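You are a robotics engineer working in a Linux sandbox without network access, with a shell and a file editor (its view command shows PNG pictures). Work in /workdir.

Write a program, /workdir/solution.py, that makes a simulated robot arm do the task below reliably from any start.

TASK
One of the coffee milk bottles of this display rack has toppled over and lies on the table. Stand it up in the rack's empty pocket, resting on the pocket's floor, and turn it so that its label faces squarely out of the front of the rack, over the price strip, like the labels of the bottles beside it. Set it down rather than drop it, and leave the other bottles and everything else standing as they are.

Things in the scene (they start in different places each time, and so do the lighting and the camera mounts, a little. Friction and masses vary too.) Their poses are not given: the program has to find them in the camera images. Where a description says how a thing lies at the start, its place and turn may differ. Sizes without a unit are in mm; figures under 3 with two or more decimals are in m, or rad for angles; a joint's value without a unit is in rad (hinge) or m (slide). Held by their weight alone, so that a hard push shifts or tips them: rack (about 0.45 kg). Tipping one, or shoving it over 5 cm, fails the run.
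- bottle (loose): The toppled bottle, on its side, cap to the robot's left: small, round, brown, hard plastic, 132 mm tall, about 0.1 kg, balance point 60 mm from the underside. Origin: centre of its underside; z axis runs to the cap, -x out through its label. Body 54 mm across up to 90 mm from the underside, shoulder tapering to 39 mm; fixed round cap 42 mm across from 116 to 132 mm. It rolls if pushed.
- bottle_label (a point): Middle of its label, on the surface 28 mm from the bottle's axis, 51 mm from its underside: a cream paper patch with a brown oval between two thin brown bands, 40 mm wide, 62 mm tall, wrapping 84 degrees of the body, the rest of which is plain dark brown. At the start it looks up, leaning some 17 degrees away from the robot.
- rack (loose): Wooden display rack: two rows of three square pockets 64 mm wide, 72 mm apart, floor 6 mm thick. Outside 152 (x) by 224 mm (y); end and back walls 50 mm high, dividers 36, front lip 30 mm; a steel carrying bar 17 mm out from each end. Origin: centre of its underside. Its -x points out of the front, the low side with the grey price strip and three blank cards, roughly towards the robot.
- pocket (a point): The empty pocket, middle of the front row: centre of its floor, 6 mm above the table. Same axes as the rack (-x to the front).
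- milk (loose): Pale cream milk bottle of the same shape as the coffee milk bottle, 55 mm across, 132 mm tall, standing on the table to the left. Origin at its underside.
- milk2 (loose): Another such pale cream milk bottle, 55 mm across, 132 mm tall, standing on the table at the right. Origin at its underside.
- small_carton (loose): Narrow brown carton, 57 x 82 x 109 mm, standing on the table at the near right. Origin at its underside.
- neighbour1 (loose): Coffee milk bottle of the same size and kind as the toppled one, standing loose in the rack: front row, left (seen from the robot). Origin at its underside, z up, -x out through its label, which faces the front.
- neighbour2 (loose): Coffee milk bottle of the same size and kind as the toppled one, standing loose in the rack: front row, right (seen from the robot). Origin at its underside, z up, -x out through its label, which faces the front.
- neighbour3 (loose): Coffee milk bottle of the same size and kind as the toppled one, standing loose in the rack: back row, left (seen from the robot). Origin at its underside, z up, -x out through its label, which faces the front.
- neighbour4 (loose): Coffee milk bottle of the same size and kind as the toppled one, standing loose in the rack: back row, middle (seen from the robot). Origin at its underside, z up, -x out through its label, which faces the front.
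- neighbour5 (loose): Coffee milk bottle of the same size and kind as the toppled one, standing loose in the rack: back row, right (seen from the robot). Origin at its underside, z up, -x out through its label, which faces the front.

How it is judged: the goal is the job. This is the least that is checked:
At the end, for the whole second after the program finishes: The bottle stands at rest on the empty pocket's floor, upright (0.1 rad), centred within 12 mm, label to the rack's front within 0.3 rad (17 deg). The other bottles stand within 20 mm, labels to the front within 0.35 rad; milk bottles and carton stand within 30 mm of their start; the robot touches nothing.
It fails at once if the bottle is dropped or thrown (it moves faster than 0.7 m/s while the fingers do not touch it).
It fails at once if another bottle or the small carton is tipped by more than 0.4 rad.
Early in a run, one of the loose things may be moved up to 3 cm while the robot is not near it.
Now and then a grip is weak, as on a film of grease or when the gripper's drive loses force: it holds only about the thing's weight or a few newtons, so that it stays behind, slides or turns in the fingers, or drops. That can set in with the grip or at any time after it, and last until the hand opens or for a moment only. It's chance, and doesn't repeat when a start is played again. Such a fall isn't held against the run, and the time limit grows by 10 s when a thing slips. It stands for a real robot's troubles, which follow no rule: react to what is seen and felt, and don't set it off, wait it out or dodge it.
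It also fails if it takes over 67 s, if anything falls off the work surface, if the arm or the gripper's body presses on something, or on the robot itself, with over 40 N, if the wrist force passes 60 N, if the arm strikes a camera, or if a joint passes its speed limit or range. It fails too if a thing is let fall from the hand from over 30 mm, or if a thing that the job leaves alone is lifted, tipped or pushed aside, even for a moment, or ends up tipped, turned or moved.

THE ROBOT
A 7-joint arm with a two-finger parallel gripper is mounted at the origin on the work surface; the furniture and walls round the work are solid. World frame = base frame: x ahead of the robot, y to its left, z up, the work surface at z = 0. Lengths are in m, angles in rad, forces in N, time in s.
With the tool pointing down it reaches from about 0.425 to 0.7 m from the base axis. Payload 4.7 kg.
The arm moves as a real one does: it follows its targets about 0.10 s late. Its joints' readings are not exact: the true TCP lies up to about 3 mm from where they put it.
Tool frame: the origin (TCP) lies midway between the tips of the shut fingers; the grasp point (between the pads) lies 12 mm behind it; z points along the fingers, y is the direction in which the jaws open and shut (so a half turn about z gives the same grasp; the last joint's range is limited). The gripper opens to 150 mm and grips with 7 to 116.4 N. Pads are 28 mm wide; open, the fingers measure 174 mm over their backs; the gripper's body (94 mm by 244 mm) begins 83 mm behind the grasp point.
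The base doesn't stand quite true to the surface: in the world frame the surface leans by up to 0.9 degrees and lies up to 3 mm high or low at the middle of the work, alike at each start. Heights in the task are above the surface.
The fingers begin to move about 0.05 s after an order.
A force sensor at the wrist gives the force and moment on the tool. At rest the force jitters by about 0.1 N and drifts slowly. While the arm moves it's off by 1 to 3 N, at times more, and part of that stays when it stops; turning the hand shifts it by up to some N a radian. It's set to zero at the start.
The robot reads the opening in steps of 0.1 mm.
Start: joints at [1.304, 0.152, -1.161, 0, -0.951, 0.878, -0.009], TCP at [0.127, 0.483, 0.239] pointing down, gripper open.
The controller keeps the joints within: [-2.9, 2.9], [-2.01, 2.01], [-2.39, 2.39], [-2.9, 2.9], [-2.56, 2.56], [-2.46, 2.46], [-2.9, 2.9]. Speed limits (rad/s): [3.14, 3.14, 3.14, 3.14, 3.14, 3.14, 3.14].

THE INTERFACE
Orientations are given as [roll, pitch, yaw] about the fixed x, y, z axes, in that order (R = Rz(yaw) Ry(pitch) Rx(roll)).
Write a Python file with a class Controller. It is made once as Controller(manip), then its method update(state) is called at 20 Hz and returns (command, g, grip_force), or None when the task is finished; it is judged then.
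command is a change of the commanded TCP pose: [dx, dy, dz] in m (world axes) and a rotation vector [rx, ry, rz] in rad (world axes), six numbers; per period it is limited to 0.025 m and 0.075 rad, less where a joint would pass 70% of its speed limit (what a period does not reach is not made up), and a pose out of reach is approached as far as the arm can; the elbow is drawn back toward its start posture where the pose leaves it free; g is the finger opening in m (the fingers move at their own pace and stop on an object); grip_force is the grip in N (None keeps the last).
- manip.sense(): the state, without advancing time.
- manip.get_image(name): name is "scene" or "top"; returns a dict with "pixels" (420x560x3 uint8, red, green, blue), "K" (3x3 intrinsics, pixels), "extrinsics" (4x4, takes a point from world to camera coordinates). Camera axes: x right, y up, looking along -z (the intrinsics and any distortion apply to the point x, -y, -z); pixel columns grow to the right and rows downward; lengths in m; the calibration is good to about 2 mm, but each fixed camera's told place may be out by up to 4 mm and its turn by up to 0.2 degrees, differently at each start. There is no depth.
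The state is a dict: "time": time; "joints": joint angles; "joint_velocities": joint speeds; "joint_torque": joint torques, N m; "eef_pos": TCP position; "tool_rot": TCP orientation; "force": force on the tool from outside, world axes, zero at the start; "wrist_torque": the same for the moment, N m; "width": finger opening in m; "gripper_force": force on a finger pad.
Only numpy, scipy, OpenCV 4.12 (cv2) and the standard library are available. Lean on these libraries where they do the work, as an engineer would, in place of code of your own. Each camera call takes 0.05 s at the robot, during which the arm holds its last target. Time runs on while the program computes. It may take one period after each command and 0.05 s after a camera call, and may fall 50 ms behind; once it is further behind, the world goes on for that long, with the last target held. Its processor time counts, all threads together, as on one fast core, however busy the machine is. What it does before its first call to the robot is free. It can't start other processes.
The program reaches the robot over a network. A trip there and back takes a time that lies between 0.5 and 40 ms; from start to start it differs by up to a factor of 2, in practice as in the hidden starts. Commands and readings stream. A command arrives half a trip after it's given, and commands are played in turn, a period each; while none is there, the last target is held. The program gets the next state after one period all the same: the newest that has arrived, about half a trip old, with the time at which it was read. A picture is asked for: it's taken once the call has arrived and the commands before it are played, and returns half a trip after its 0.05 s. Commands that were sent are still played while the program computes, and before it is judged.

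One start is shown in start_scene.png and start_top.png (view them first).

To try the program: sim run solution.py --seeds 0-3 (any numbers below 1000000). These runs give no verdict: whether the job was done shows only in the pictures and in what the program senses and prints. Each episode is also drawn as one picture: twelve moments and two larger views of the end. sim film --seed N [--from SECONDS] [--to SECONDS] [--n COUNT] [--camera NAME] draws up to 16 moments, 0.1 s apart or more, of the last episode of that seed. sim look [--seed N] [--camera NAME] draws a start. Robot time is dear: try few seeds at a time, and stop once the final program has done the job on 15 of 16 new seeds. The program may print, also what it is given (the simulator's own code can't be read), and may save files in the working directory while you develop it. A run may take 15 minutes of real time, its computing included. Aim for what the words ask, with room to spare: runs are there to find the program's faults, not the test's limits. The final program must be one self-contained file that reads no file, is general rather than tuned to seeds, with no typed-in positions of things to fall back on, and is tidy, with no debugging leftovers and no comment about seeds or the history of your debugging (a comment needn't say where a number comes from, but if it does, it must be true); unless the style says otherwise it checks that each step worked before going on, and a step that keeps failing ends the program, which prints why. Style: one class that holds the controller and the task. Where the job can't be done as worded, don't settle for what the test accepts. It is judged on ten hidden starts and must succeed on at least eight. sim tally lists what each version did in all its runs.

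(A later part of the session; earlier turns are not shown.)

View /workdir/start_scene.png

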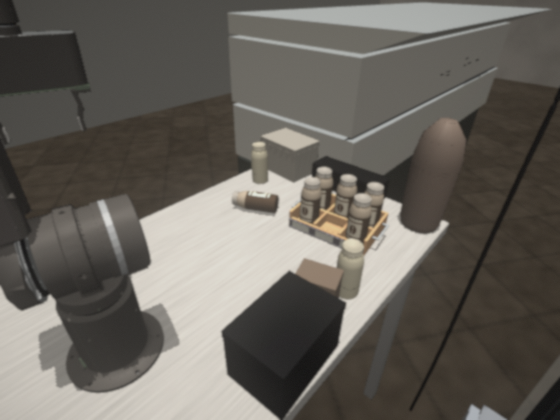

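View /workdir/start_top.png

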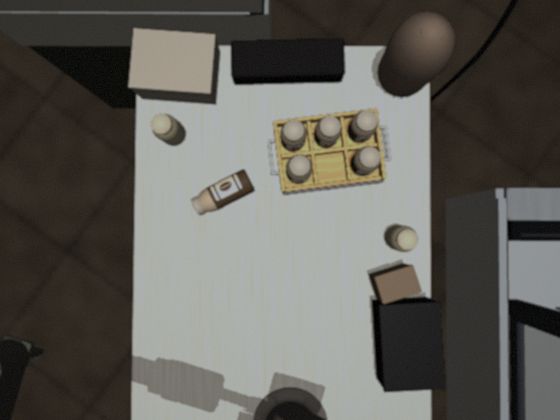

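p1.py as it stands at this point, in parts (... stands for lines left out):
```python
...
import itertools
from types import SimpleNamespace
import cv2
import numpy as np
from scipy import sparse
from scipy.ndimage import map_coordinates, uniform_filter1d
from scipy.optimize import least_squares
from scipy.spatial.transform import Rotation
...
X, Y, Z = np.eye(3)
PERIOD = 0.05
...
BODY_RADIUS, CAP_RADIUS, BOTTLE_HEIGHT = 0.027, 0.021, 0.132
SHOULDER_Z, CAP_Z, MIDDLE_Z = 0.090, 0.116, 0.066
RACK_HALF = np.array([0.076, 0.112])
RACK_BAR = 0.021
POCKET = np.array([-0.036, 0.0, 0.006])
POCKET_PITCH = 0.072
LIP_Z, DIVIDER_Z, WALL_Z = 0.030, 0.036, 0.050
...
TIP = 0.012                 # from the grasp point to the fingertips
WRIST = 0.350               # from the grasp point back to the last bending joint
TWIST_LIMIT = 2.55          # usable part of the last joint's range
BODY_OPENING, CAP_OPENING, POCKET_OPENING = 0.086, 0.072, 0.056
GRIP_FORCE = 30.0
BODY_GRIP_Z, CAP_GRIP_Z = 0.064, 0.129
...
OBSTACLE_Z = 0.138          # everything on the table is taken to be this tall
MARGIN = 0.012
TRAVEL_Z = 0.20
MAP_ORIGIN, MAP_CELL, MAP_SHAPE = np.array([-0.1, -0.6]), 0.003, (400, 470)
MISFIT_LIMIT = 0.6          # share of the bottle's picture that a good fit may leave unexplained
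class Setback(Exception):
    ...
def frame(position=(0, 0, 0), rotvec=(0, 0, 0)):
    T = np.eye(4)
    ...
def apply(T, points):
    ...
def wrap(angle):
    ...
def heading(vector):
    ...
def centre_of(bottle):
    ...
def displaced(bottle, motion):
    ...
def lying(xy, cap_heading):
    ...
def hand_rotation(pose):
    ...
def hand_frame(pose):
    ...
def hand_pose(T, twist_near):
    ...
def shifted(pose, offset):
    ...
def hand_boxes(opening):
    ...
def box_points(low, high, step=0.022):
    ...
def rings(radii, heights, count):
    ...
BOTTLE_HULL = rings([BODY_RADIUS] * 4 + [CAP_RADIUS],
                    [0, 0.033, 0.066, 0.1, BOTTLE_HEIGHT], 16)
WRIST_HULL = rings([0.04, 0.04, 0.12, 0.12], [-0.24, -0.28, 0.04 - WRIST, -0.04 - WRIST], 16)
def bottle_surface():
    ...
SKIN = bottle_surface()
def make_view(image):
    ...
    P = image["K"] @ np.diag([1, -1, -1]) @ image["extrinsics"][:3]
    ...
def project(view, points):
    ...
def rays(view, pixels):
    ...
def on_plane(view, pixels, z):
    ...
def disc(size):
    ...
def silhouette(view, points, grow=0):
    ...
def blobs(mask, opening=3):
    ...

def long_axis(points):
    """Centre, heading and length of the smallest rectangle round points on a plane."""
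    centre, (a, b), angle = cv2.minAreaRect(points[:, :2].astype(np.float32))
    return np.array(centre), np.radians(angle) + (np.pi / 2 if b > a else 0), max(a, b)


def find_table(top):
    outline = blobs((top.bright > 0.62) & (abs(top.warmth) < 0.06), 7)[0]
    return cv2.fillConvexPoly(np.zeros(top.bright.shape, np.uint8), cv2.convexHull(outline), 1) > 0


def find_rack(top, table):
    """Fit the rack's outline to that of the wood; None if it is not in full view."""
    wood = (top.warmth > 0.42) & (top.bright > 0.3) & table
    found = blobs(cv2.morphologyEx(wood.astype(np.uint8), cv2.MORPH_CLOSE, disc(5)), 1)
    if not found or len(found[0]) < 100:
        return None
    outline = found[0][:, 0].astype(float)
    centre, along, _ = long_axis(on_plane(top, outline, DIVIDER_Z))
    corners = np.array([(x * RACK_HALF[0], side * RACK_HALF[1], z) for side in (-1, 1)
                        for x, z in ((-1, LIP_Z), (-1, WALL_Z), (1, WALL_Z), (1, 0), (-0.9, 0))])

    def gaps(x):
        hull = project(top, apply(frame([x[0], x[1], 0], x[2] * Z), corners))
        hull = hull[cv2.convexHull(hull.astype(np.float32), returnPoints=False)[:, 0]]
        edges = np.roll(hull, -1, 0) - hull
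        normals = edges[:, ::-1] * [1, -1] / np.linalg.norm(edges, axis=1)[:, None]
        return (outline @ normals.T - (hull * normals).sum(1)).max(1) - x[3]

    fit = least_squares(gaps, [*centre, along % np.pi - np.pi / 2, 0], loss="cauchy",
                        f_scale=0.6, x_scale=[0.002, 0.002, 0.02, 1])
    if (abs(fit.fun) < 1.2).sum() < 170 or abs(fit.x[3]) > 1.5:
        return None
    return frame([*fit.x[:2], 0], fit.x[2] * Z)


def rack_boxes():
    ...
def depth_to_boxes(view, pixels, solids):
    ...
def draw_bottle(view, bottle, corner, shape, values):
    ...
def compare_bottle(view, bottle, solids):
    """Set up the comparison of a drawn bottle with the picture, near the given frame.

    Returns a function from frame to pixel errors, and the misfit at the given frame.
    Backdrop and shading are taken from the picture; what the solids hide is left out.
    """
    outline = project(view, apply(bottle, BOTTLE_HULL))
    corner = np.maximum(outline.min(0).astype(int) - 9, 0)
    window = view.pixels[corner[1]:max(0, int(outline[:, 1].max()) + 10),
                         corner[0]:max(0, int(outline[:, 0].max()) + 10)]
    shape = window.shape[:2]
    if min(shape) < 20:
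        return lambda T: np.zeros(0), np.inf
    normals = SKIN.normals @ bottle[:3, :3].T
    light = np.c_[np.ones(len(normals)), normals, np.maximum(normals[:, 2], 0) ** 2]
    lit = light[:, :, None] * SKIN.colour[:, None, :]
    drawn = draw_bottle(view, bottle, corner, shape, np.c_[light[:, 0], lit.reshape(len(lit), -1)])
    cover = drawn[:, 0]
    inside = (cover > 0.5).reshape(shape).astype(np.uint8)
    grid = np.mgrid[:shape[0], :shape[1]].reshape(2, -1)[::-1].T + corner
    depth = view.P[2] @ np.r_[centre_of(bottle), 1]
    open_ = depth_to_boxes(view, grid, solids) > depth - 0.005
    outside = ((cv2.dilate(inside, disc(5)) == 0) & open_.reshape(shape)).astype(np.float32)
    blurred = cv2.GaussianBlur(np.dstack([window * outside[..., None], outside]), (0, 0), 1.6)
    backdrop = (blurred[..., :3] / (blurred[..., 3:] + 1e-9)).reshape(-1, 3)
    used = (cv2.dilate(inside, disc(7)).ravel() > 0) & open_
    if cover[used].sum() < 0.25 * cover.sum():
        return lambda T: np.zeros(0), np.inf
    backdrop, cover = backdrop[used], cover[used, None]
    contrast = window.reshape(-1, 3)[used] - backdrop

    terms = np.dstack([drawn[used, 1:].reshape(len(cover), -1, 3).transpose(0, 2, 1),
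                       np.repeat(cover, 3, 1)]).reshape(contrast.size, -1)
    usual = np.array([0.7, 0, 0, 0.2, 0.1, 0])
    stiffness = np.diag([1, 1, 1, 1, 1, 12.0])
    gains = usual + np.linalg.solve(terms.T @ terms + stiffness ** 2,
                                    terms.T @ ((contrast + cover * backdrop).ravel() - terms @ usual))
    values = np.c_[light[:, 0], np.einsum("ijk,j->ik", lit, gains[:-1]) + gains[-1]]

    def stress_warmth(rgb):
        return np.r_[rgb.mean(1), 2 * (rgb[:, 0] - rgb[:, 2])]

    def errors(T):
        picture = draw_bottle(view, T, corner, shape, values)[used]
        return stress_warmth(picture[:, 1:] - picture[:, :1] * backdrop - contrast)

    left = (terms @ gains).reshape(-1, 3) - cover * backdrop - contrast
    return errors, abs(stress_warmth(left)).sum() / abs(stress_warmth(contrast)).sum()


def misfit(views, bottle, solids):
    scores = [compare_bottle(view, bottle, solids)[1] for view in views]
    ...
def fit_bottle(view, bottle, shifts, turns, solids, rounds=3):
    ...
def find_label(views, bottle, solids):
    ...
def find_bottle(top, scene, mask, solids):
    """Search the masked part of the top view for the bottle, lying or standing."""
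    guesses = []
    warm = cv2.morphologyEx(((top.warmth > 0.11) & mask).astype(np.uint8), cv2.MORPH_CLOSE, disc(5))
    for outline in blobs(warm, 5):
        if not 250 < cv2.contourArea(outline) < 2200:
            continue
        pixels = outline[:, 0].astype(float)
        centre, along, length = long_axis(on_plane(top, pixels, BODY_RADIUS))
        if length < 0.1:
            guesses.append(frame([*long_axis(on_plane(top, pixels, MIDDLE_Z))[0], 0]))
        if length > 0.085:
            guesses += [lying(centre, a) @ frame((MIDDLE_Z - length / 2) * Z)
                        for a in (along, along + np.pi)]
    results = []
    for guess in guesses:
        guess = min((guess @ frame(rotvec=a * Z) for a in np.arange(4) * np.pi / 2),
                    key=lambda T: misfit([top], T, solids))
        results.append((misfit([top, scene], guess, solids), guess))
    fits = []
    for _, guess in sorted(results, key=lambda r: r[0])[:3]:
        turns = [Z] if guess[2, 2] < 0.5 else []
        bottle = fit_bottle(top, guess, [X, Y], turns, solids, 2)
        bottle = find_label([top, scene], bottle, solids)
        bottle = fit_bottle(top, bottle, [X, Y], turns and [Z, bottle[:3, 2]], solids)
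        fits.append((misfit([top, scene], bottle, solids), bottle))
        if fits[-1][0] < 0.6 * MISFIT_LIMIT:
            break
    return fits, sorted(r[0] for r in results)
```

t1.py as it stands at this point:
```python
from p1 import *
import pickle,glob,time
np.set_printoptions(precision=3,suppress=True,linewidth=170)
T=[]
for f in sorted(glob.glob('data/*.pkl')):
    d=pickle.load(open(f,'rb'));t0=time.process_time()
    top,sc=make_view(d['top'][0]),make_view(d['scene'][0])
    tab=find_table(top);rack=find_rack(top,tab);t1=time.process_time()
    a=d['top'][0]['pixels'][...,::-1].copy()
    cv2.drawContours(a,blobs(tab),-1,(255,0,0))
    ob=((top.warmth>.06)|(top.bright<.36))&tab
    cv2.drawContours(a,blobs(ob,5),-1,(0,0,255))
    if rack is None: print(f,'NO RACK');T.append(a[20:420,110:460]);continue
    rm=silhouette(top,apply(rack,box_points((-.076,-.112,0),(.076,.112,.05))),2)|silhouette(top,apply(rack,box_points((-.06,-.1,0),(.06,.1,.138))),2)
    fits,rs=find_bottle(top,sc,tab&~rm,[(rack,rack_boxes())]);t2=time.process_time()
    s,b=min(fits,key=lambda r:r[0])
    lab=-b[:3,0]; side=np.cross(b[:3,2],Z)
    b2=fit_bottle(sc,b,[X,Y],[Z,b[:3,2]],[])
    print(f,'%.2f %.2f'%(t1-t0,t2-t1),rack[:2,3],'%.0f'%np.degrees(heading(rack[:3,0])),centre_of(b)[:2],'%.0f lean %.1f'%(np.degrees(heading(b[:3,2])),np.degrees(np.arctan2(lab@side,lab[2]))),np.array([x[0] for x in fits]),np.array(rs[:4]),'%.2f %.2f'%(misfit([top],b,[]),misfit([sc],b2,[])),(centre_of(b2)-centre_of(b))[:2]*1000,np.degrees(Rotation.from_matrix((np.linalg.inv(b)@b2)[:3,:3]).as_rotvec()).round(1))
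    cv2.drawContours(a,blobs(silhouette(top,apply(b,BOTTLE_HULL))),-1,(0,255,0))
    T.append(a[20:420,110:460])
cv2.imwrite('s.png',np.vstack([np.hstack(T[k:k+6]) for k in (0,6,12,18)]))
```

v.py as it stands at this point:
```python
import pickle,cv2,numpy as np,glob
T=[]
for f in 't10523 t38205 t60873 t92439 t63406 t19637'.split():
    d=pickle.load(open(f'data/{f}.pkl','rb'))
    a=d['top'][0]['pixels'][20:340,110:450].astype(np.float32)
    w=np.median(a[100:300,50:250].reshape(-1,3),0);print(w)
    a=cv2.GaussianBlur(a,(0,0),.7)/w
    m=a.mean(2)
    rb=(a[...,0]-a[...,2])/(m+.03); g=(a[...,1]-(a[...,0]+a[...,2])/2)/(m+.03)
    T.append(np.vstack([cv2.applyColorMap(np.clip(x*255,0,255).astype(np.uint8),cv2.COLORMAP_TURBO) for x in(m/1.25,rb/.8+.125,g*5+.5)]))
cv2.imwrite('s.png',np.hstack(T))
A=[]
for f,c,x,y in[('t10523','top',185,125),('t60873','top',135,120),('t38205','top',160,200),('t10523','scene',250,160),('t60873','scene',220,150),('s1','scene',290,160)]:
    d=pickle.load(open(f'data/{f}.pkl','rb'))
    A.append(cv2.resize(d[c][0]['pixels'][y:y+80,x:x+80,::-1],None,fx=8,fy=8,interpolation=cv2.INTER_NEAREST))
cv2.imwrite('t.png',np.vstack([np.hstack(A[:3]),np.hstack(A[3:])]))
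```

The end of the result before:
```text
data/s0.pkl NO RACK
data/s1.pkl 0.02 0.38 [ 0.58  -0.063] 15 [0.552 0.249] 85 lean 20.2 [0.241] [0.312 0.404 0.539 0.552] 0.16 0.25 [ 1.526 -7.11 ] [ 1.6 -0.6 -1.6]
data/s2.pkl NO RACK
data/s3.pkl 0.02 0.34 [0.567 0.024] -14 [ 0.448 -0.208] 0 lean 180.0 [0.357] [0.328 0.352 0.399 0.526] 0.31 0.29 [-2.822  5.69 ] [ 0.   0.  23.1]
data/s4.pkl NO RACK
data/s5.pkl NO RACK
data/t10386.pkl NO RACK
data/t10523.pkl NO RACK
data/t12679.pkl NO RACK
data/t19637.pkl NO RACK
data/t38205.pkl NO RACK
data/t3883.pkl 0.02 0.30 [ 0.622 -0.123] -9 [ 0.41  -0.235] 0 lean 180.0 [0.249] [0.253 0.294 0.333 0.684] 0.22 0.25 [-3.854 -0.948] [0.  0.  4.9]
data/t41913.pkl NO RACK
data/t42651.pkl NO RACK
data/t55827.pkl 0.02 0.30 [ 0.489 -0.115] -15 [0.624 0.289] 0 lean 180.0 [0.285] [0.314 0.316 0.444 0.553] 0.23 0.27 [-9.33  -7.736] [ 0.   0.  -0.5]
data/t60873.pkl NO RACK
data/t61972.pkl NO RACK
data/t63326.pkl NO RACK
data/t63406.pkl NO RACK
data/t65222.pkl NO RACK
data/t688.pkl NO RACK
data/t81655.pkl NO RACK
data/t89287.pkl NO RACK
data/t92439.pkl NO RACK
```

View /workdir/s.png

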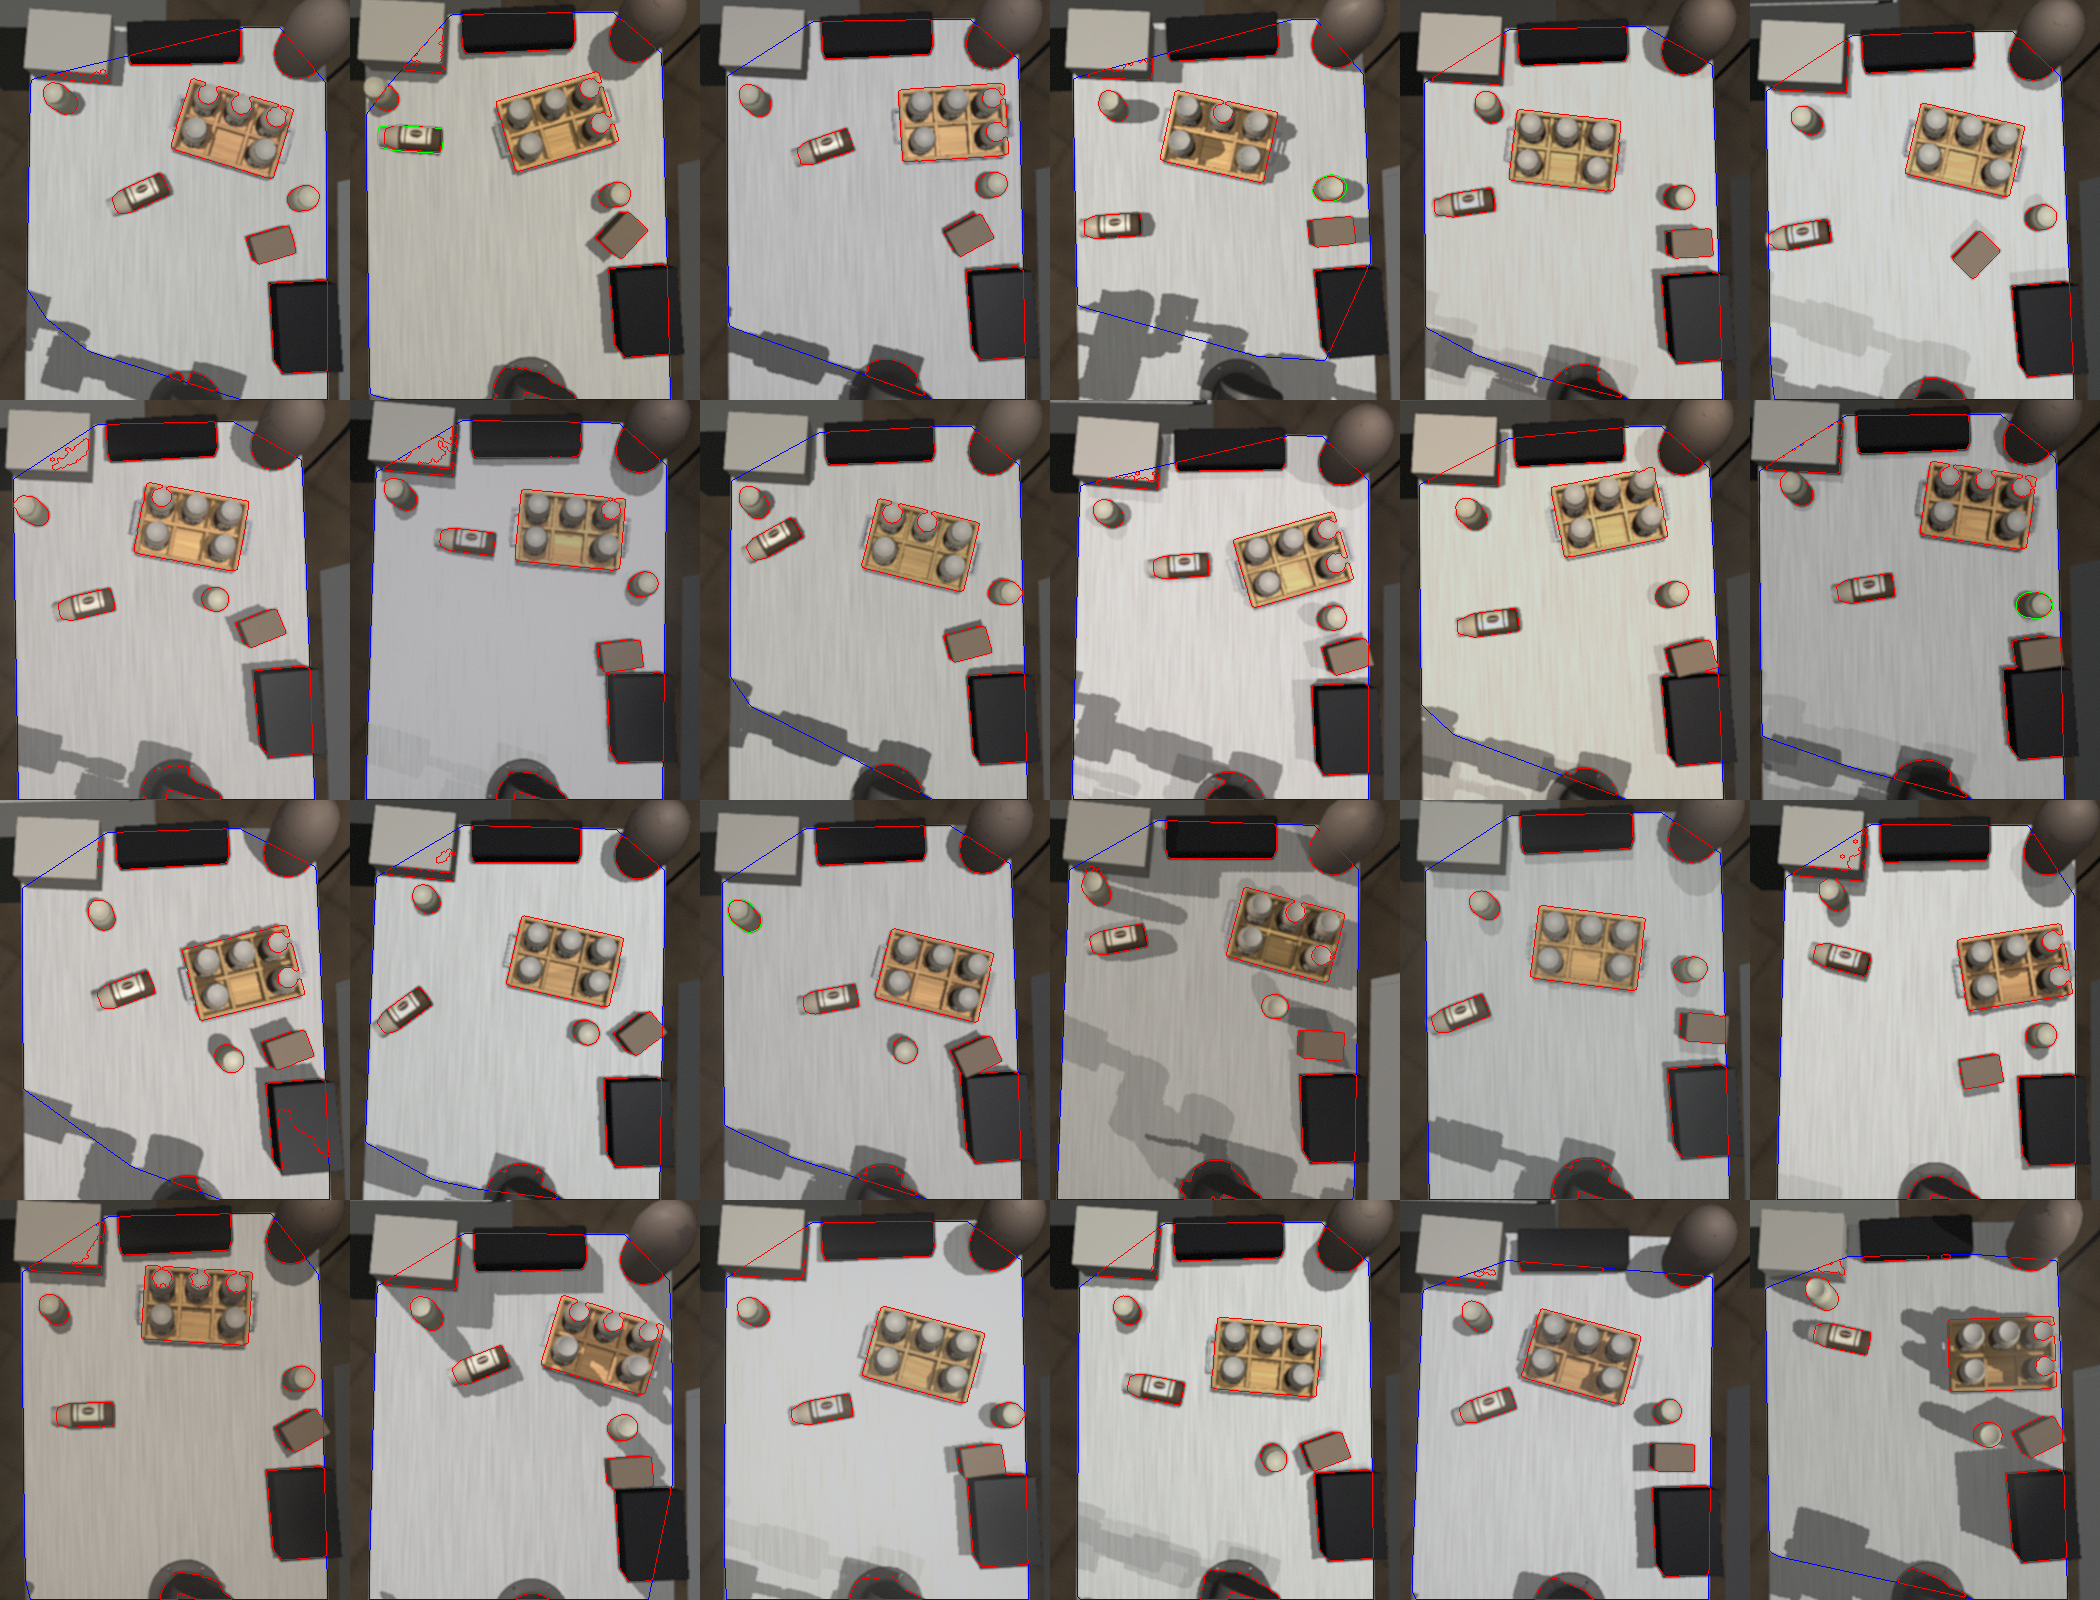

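```bash
cd /workdir; python3 - <<'E'
s=open('p1.py').read()
a=s.index('def find_table');b=s.index('    corners = np.array([(x * RACK')
s=s[:a]+'''def find_table(top):
    """The table top: its mask in the top view and its four corners."""
    outline = blobs((top.bright > 0.62) & (abs(top.warmth) < 0.06), 7)[0][:, 0]
    corners = cv2.boxPoints(cv2.minAreaRect(on_plane(top, outline, 0)[:, :2].astype(np.float32)))
    return silhouette(top, np.c_[corners, np.zeros(4)]), corners


def find_rack(top, table):
    """Fit the rack's outline to that of the wood; None if too little of it shows."""
    wood = (top.warmth > 0.5) & (top.bright > 0.34) & table
    found = blobs(cv2.dilate(wood.astype(np.uint8), disc(9)))
    if not found:
        return None
    near = cv2.drawContours(np.zeros(wood.shape, np.uint8), found, 0, 1, -1)
    fine = cv2.resize(top.warmth * near, None, fx=3, fy=3) > 0.3
    outline = (np.vstack(blobs(fine))[:, 0] + 0.5) / 3 - 0.5
    hull = cv2.convexHull(outline.astype(np.float32))
    outline = np.array([p for p in outline[::2] if cv2.pointPolygonTest(hull, p, True) < 2.5])
    centre, along, _ = long_axis(on_plane(top, outline, DIVIDER_Z))
'''+s[b:]
s=s.replace('''    if (abs(fit.fun) < 1.2).sum() < 170 or abs(fit.x[3]) > 1.5:
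''','''    print((abs(fit.fun) < 0.7).sum(),len(outline),fit.x[3].round(2),end=' ')
    if (abs(fit.fun) < 0.7).sum() < 170 or abs(fit.x[3]) > 1.5:
''')
s=s.replace('''        pixels = outline[:, 0].astype(float)
''','''        inside = cv2.drawContours(np.zeros_like(warm), [outline], 0, 1, -1) > 0
        red, green, blue = top.pixels[inside].mean(0)
        print('g%.2f'%((green - blue) / (red - blue)),end=' ')
        if green - blue > 0.64 * (red - blue):
            continue    # the yellowish cream of a milk bottle
        pixels = outline[:, 0].astype(float)
''')
open('p1.py','w').write(s)
s=open('t1.py').read()
s=s.replace('tab=find_table(top)','tab=find_table(top)[0]').replace("ob=((top.warmth>.06)|(top.bright<.36))&tab","ob=((top.warmth>.08)|(top.bright<.36)|(cv2.morphologyEx((cv2.GaussianBlur(top.warmth,(0,0),2)>.04).astype(np.uint8),cv2.MORPH_OPEN,disc(31))>0))&tab")
open('t1.py','w').write(s)
E
OMP_NUM_THREADS=1 python3 t1.py
```

View /workdir/s.png

```text
403 424 -0.52 g0.38 g0.46 g0.57 g0.81 g0.80 data/s0.pkl 0.02 0.31 [ 0.6   -0.093] -17 [0.457 0.106] 115 lean 24.2 [0.28] [0.3   0.378 0.542 0.611] 0.18 0.35 [-3.677 -1.13 ] [-0.2  0.1 -3.3]
432 450 -0.53 g0.37 g0.47 g0.56 g0.80 g0.79 data/s1.pkl 0.02 0.29 [ 0.581 -0.063] 15 [0.552 0.249] 85 lean 20.2 [0.241] [0.312 0.539 0.552 0.607] 0.16 0.25 [ 1.526 -7.11 ] [ 1.6 -0.6 -1.6]
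402 438 -0.61 g0.37 g0.48 g0.54 g0.78 g0.78 data/s2.pkl 0.02 0.31 [ 0.592 -0.156] 3 [0.541 0.128] 109 lean 10.6 [0.263] [0.291 0.53  0.582 0.62 ] 0.18 0.30 [-7.052 -0.779] [-2.3  0.4 13. ]
470 496 -0.4 g0.38 g0.48 g0.57 g0.79 g0.79 data/s3.pkl 0.02 0.57 [0.568 0.024] -14 [0.382 0.265] 92 lean 15.0 [0.386 0.518 0.526] [0.399 0.526 0.541 0.649] 0.18 0.28 [-9.079 -2.475] [ 1.5 -0.4  3.7]
425 448 -0.73 g0.33 g0.42 g0.45 g0.69 g0.72 data/s4.pkl 0.02 0.32 [0.544 0.031] -7 [0.434 0.253] 98 lean 14.4 [0.25] [0.299 0.579 0.662 0.737] 0.20 0.24 [-4.357 -3.366] [ 1.2 -0.3  6.5]
449 476 -0.82 g0.38 g0.50 g0.45 g0.78 g0.78 data/s5.pkl 0.02 0.28 [ 0.557 -0.082] -15 [0.387 0.275] 98 lean 18.0 [0.278] [0.306 0.528 0.552 0.604] 0.20 0.30 [-3.563 -3.193] [ 1.5 -0.5  2.6]
453 480 -0.58 g0.36 g0.47 g0.55 g0.79 g0.77 data/t10386.pkl 0.02 0.32 [ 0.586 -0.047] -12 [0.424 0.192] 102 lean 13.8 [0.254] [0.268 0.48  0.545 0.574] 0.16 0.34 [-1.01   0.731] [ 0.  -0.   6.4]
95 150 -28.8 data/t10523.pkl NO RACK
432 452 -0.97 g0.38 g0.55 g0.46 g0.80 g0.79 data/t12679.pkl 0.02 0.34 [ 0.555 -0.072] -14 [0.567 0.252] 119 lean 10.3 [0.306] [0.328 0.542 0.569 0.613] 0.21 0.33 [ -3.722 -11.303] [-0.9  0.2 11.7]
287 337 -1.0 g0.36 g0.46 g0.52 g0.78 g0.79 data/t19637.pkl 0.02 0.62 [ 0.542 -0.133] 17 [0.526 0.117] 95 lean 15.1 [0.404 0.448 0.527] [0.425 0.446 0.55  0.689] 0.22 0.40 [-9.892 -3.896] [ 1.8 -0.4  9.1]
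355 384 -0.9 g0.32 g0.40 g0.45 g0.66 g0.66 data/t38205.pkl 0.02 0.31 [ 0.626 -0.074] 10 [0.396 0.194] 96 lean 14.7 [0.301] [0.337 0.49  0.59  0.731] 0.21 0.39 [-0.917 -1.285] [ 0.7 -0.2  7.5]
416 444 -0.35 g0.37 g0.47 g0.53 g0.77 g0.76 data/t3883.pkl 0.02 0.30 [ 0.622 -0.124] -9 [0.449 0.122] 98 lean 14.6 [0.312] [0.333 0.613 0.681 0.684] 0.17 0.35 [-7.442 -3.5  ] [ 2.  -0.4  7.6]
458 487 -0.54 g0.37 g0.47 g0.56 g0.79 g0.79 data/t41913.pkl 0.02 0.34 [ 0.504 -0.128] 13 [0.47  0.128] 109 lean 10.4 [0.247] [0.279 0.56  0.565 0.571] 0.19 0.29 [-3.093 -3.063] [-1.1  0.2 12.6]
472 498 -0.56 g0.39 g0.49 g0.55 g0.82 g0.81 data/t42651.pkl 0.02 0.37 [ 0.522 -0.078] -11 [0.402 0.273] 128 lean 17.4 [0.289] [0.322 0.514 0.52  0.729] 0.19 0.32 [ -5.364 -10.034] [0.1 0.  4.4]
471 495 -0.54 g0.37 g0.45 g0.57 g0.80 g0.78 data/t55827.pkl 0.02 0.67 [ 0.49  -0.115] -15 [0.441 0.115] 99 lean 14.8 [0.418 0.575 0.577] [0.444 0.553 0.638 0.653] 0.18 0.53 [-9.929 -7.126] [-1.   0.3  2.8]
364 384 -0.63 g0.38 g0.45 g0.56 g0.81 g0.80 data/t60873.pkl 0.02 0.31 [ 0.573 -0.137] -14 [0.554 0.23 ] 103 lean 15.3 [0.327] [0.346 0.601 0.624 0.63 ] 0.18 0.37 [-5.176  0.537] [ 1.9 -0.5  5.9]
507 521 -0.62 g0.40 g0.49 g0.57 g0.81 data/t61972.pkl 0.02 0.33 [ 0.532 -0.008] -8 [0.393 0.272] 111 lean 8.9 [0.275] [0.282 0.367 0.505 0.592] 0.17 0.24 [-6.712 -2.556] [ 1.5 -0.2 11.2]
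443 478 -0.65 g0.37 g0.52 g0.44 g0.78 g0.77 data/t63326.pkl 0.02 0.63 [ 0.51  -0.163] 9 [0.527 0.217] 76 lean 19.8 [0.379 0.469 0.495] [0.414 0.5   0.507 0.659] 0.21 0.27 [-6.749  2.158] [ 1.8 -0.7  0. ]
105 214 -17.99 data/t63406.pkl NO RACK
402 426 -0.54 g0.39 g0.49 g0.58 g0.81 g0.81 data/t65222.pkl 0.02 0.33 [ 0.57  -0.146] -16 [0.522 0.116] 114 lean 9.6 [0.242] [0.275 0.413 0.567 0.576] 0.19 0.29 [-1.592 -2.336] [-1.6  0.3  8.7]
65 153 -22.61 data/t688.pkl NO RACK
452 472 -0.49 g0.37 g0.46 g0.53 g0.77 g0.77 data/t81655.pkl 0.02 0.33 [ 0.519 -0.073] -5 [0.453 0.172] 79 lean 19.8 [0.268] [0.301 0.547 0.613 0.654] 0.21 0.29 [1.444 2.435] [ 1.3 -0.4  0.8]
237 277 -0.66 g0.47 g0.56 g0.36 g0.78 data/t89287.pkl 0.02 0.32 [ 0.552 -0.009] -14 [0.438 0.199] 111 lean 9.4 [0.219] [0.244 0.58  0.66  0.663] 0.17 0.26 [-2.462 -0.365] [-2.1  0.3 12. ]
206 289 -17.01 data/t92439.pkl NO RACK
```

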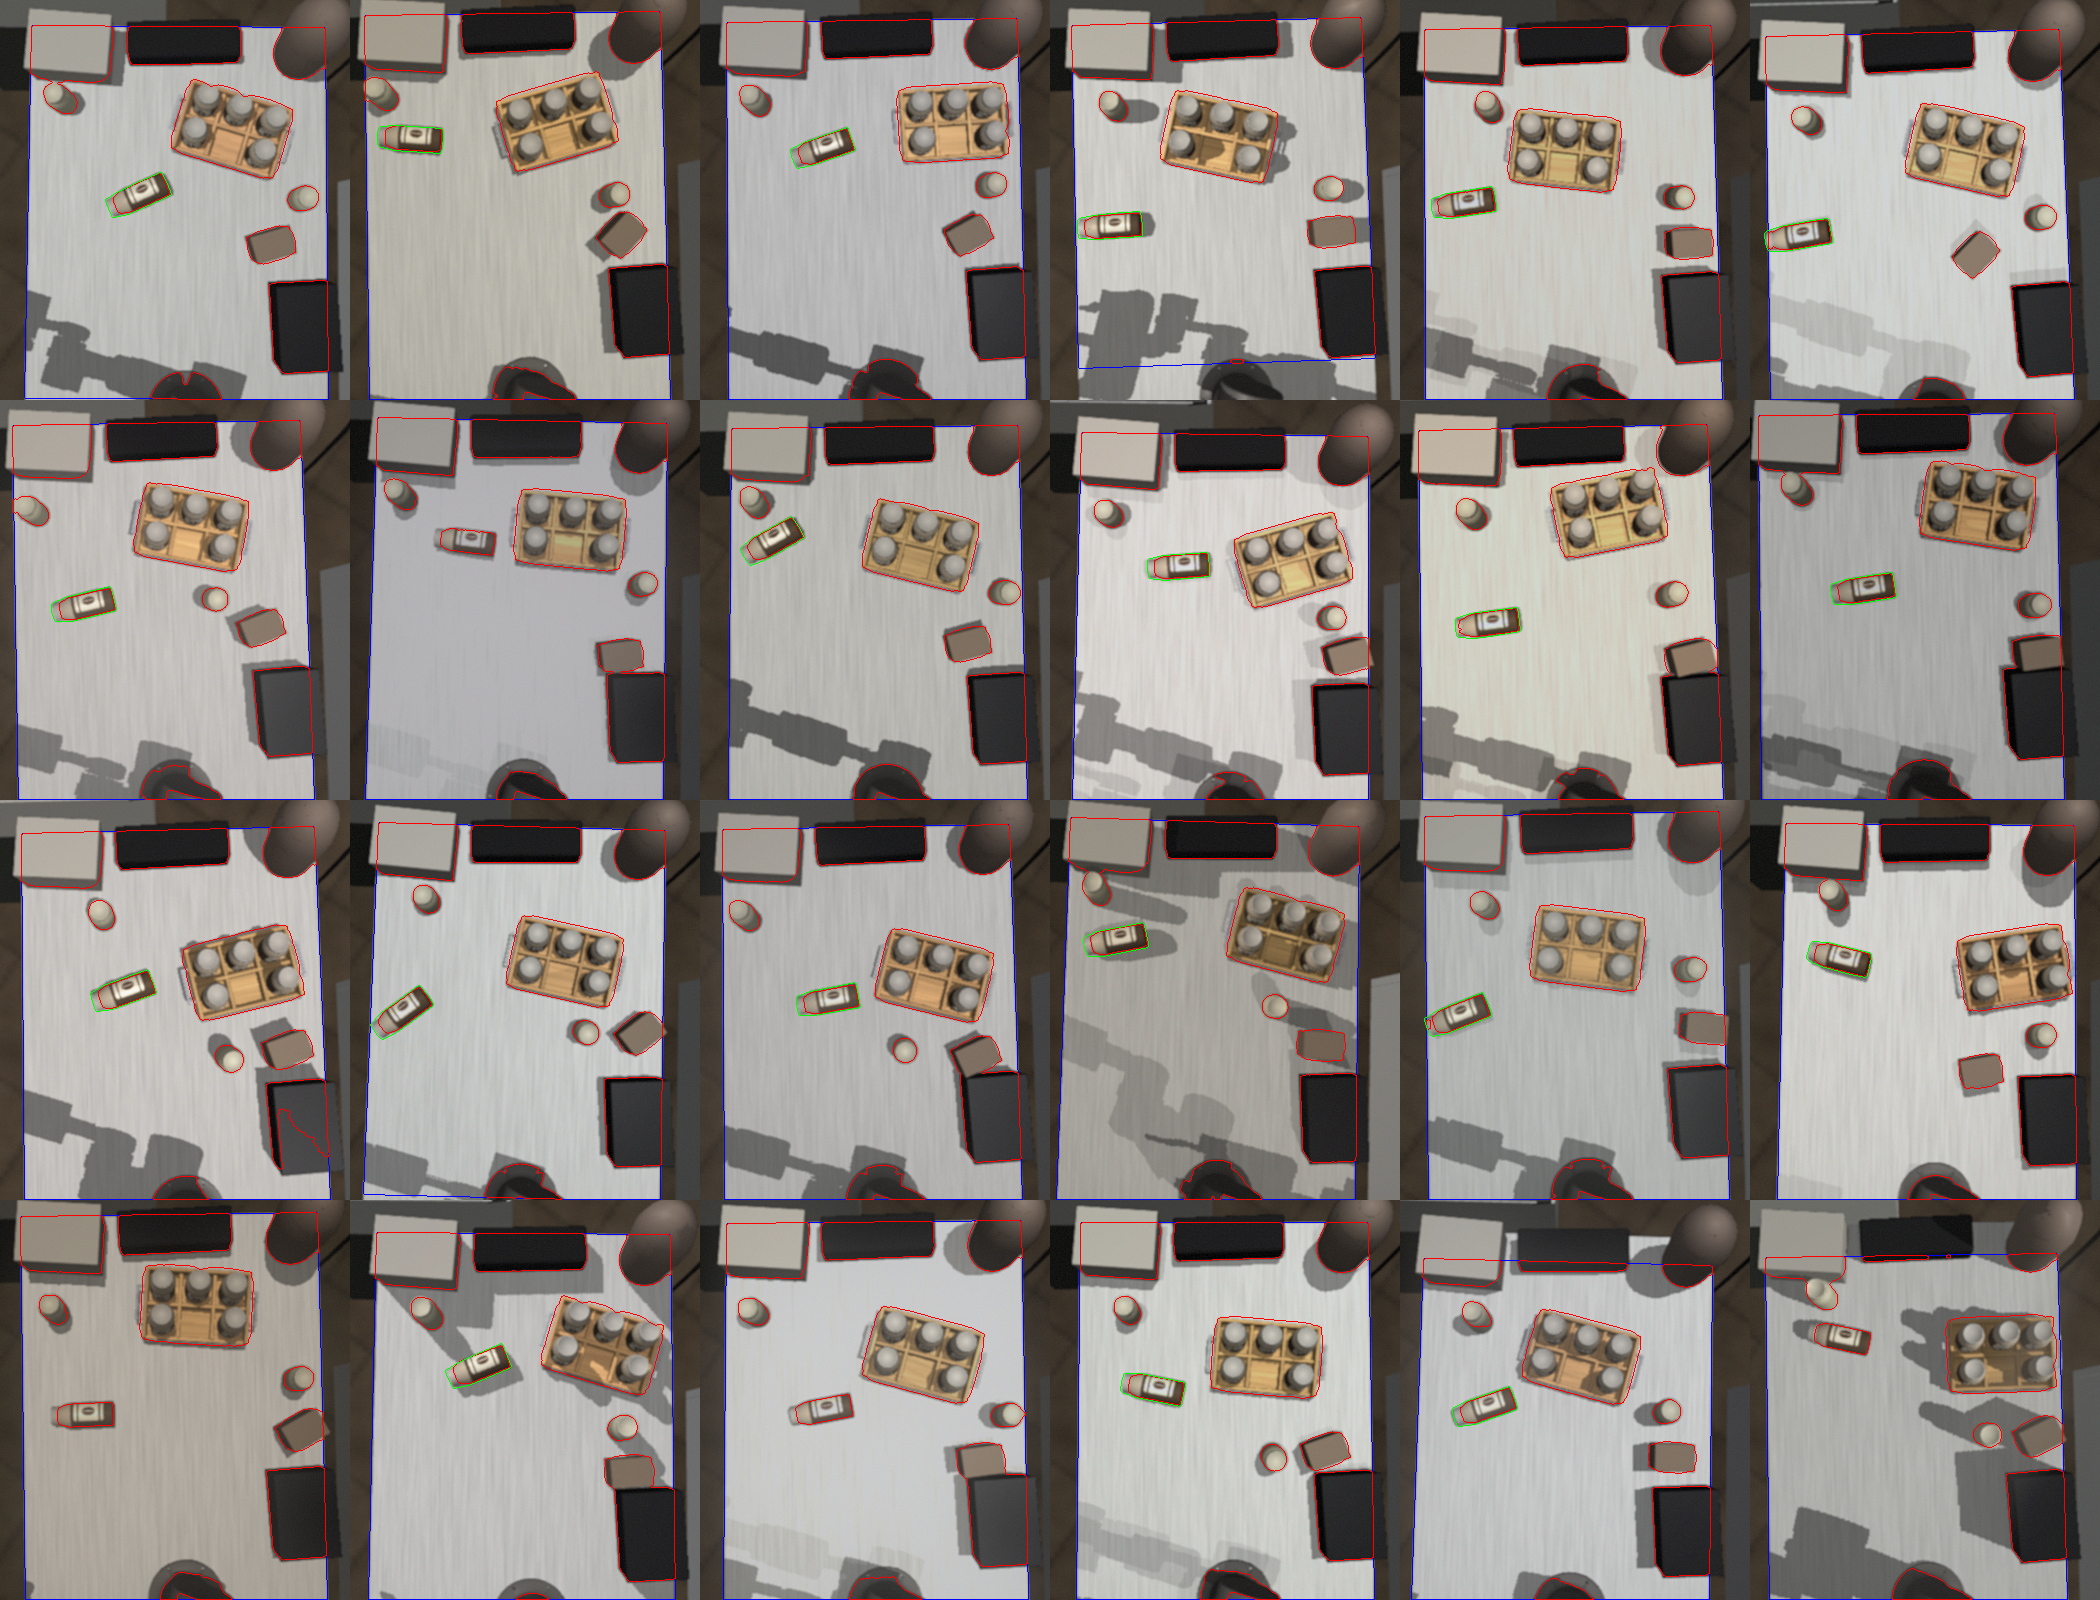

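```bash
cd /workdir; python3 - <<'E'
s=open('p1.py').read()
a=s.index('    wood = (top.warmth > 0.5)');b=s.index('    corners = np.array([(x * RACK')
s=s[:a]+'''    lit = (top.bright > 0.36) & table
    level = np.sort(top.warmth[lit])[-700]
    wood = (top.warmth > 0.75 * level) & lit
    found = blobs(cv2.dilate(wood.astype(np.uint8), disc(9)))
    near = cv2.drawContours(np.zeros(wood.shape, np.uint8), found, 0, 1, -1)
    centre, along, _ = long_axis(on_plane(top, np.argwhere(wood & (near > 0))[:, ::-1], DIVIDER_Z))
    fine = cv2.resize(top.warmth * near, None, fx=3, fy=3) > 0.42 * level
    outline = (np.vstack(blobs(fine))[::3, 0] + 0.5) / 3 - 0.5
'''+s[b:]
s=s.replace("        print('g%.2f'%((green - blue) / (red - blue)),end=' ')\n","").replace('0.64 * (red','0.61 * (red')
s=s.replace("    left = (terms","    global DBG; DBG=(window,used,(terms @ gains).reshape(-1, 3)+(1-cover)*backdrop,gains)\n    left = (terms")
open('p1.py','w').write(s)
E
OMP_NUM_THREADS=1 python3 t1.py | cut -c1-100
cat > t2.py <<'E'
from p1 import *
import p1,pickle,glob,time
np.set_printoptions(precision=3,suppress=True,linewidth=170)
def dbg(v,b,sol=[]):
    m=compare_bottle(v,b,sol)[1];w,u,p,g=p1.DBG
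    q=w.reshape(-1,3).copy();q[u]=p;q=q.reshape(w.shape)
    o=[]
    for x in(w,q,.5+2*(w-q)):
        c=np.zeros((64,84,3));x=x[:64,:84];c[:x.shape[0],:x.shape[1]]=x;o.append(c)
    return cv2.resize(np.clip(np.hstack(o)[...,::-1]*190,0,255).astype(np.uint8),None,fx=4,fy=4,interpolation=cv2.INTER_NEAREST)
if __name__=='__main__':
  T=[]
  for f in 's0 s1 s2 t41913 t81655 t55827'.split():
    d=pickle.load(open(f'data/{f}.pkl','rb'))
    top,sc=make_view(d['top'][0]),make_view(d['scene'][0])
    tab=find_table(top)[0];rack=find_rack(top,tab)
    rm=silhouette(top,apply(rack,box_points((-.076,-.112,0),(.076,.112,.138))),2)
    fits,rs=find_bottle(top,sc,tab&~rm,[(rack,rack_boxes())])
    s,b=min(fits,key=lambda r:r[0])
    def lean(b): return round(np.degrees(np.arctan2(-b[:3,0]@np.cross(b[:3,2],Z),-b[2,0])),1)
    L=[lean(b)]
    for i in range(4): b=fit_bottle(top,b,[X,Y],[Z,b[:3,2]],[]);L.append(lean(b))
    b2=b
    for i in range(4): b2=fit_bottle(sc,b2,[X,Y],[Z,b[:3,2]],[]);L.append(lean(b2))
    print(np.array(L),(centre_of(b2)-centre_of(b))*1000)
    T.append(np.hstack([dbg(top,b),dbg(sc,b2)]))
  cv2.imwrite('t.png',np.vstack(T))
E
python3 t2.py
```

View /workdir/t.png

```text
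301 522 -0.23 data/s0.pkl 0.04 0.39 [ 0.6   -0.093] -17 [0.457 0.106] 115 lean 24.2 [0.28] [0.3   0.
295 436 -0.27 data/s1.pkl 0.03 0.38 [ 0.581 -0.063] 15 [0.552 0.249] 85 lean 20.2 [0.241] [0.312 0.5
321 557 -0.29 data/s2.pkl 0.02 0.38 [ 0.592 -0.156] 3 [0.541 0.128] 109 lean 10.6 [0.263] [0.291 0.5
324 403 -0.11 data/s3.pkl 0.02 0.68 [0.568 0.024] -14 [0.382 0.265] 92 lean 15.0 [0.386 0.518 0.526]
333 417 -0.35 data/s4.pkl 0.02 0.37 [0.544 0.031] -7 [0.434 0.253] 98 lean 14.4 [0.25] [0.299 0.579 
319 548 -0.53 data/s5.pkl 0.03 0.37 [ 0.557 -0.082] -15 [0.387 0.275] 98 lean 18.0 [0.278] [0.306 0.
316 547 -0.28 data/t10386.pkl 0.02 0.41 [ 0.586 -0.047] -12 [0.424 0.192] 102 lean 13.8 [0.254] [0.2
322 558 -0.32 data/t10523.pkl 0.02 0.36 [ 0.581 -0.09 ] -4 [0.553 0.137] 85 lean 15.3 [0.306] [0.311
306 525 -0.59 data/t12679.pkl 0.02 0.40 [ 0.555 -0.072] -14 [0.567 0.252] 119 lean 10.3 [0.306] [0.3
309 453 -0.38 data/t19637.pkl 0.02 0.71 [ 0.543 -0.132] 17 [0.526 0.117] 95 lean 15.1 [0.404 0.448 0
272 558 -0.5 data/t38205.pkl 0.02 0.37 [ 0.627 -0.074] 10 [0.396 0.194] 96 lean 14.7 [0.301] [0.337 
286 586 -0.21 data/t3883.pkl 0.02 0.35 [ 0.622 -0.124] -9 [0.449 0.122] 98 lean 14.6 [0.312] [0.333 
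317 478 -0.23 data/t41913.pkl 0.02 0.40 [ 0.504 -0.128] 13 [0.47  0.128] 109 lean 10.4 [0.247] [0.27
329 334 -0.22 data/t42651.pkl 0.02 0.42 [ 0.522 -0.078] -11 [0.402 0.273] 128 lean 17.4 [0.289] [0.3
316 408 -0.27 data/t55827.pkl 0.02 0.80 [ 0.49  -0.115] -15 [0.441 0.115] 99 lean 14.8 [0.418 0.575 
286 579 -0.33 data/t60873.pkl 0.02 0.36 [ 0.573 -0.137] -13 [0.554 0.23 ] 103 lean 15.3 [0.327] [0.3
345 347 -0.25 data/t61972.pkl 0.02 0.45 [ 0.532 -0.008] -8 [0.393 0.272] 111 lean 8.9 [0.275] [0.282
306 462 -0.47 data/t63326.pkl 0.03 0.86 [ 0.51  -0.163] 9 [0.527 0.217] 76 lean 19.8 [0.379 0.469 0.
322 641 -0.5 data/t63406.pkl 0.02 0.70 [ 0.618 -0.032] -5 [ 0.353 -0.24 ] 0 lean 180.0 [0.521 0.525 
279 487 -0.28 data/t65222.pkl 0.02 0.38 [ 0.57  -0.146] -16 [0.522 0.116] 114 lean 9.6 [0.242] [0.27
331 498 -0.33 data/t688.pkl 0.02 0.37 [ 0.528 -0.081] -16 [0.412 0.135] 100 lean 14.4 [0.269] [0.334
334 414 -0.25 data/t81655.pkl 0.02 0.40 [ 0.519 -0.073] -5 [0.453 0.172] 79 lean 19.8 [0.268] [0.301
275 412 -0.18 data/t89287.pkl 0.02 0.42 [ 0.552 -0.009] -14 [0.438 0.199] 111 lean 9.4 [0.219] [0.24
255 468 -0.24 data/t92439.pkl 0.02 0.39 [ 0.528 -0.174] 1 [0.572 0.177] 77 lean 13.7 [0.225] [0.282 
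301 522 -0.23 [24.2 20.8 19.8 19.6 19.5 19.7 19.7 19.8 19.8] [-3.652 -1.41   0.   ]
295 436 -0.27 [20.2 19.2 19.1 19.1 19.1 18.6 18.8 18.8 18.9] [ 1.923 -7.084  0.   ]
321 557 -0.29 [10.6 17.  17.4 17.7 17.8 24.5 27.3 27.8 27.8] [-8.595 -1.401 -0.   ]
317 478 -0.23 [10.4 13.2 13.3 13.4 13.4 23.2 24.3 24.5 24.7] [-3.903 -3.315  0.   ]
334 414 -0.25 [19.8 18.  18.  18.  18.  20.4 20.7 20.8 20.8] [1.461 2.42  0.   ]
316 408 -0.27 [14.8 16.  16.1 16.2 16.2 17.7 18.6 18.6 18.6] [-10.93   -7.559  -0.   ]
```

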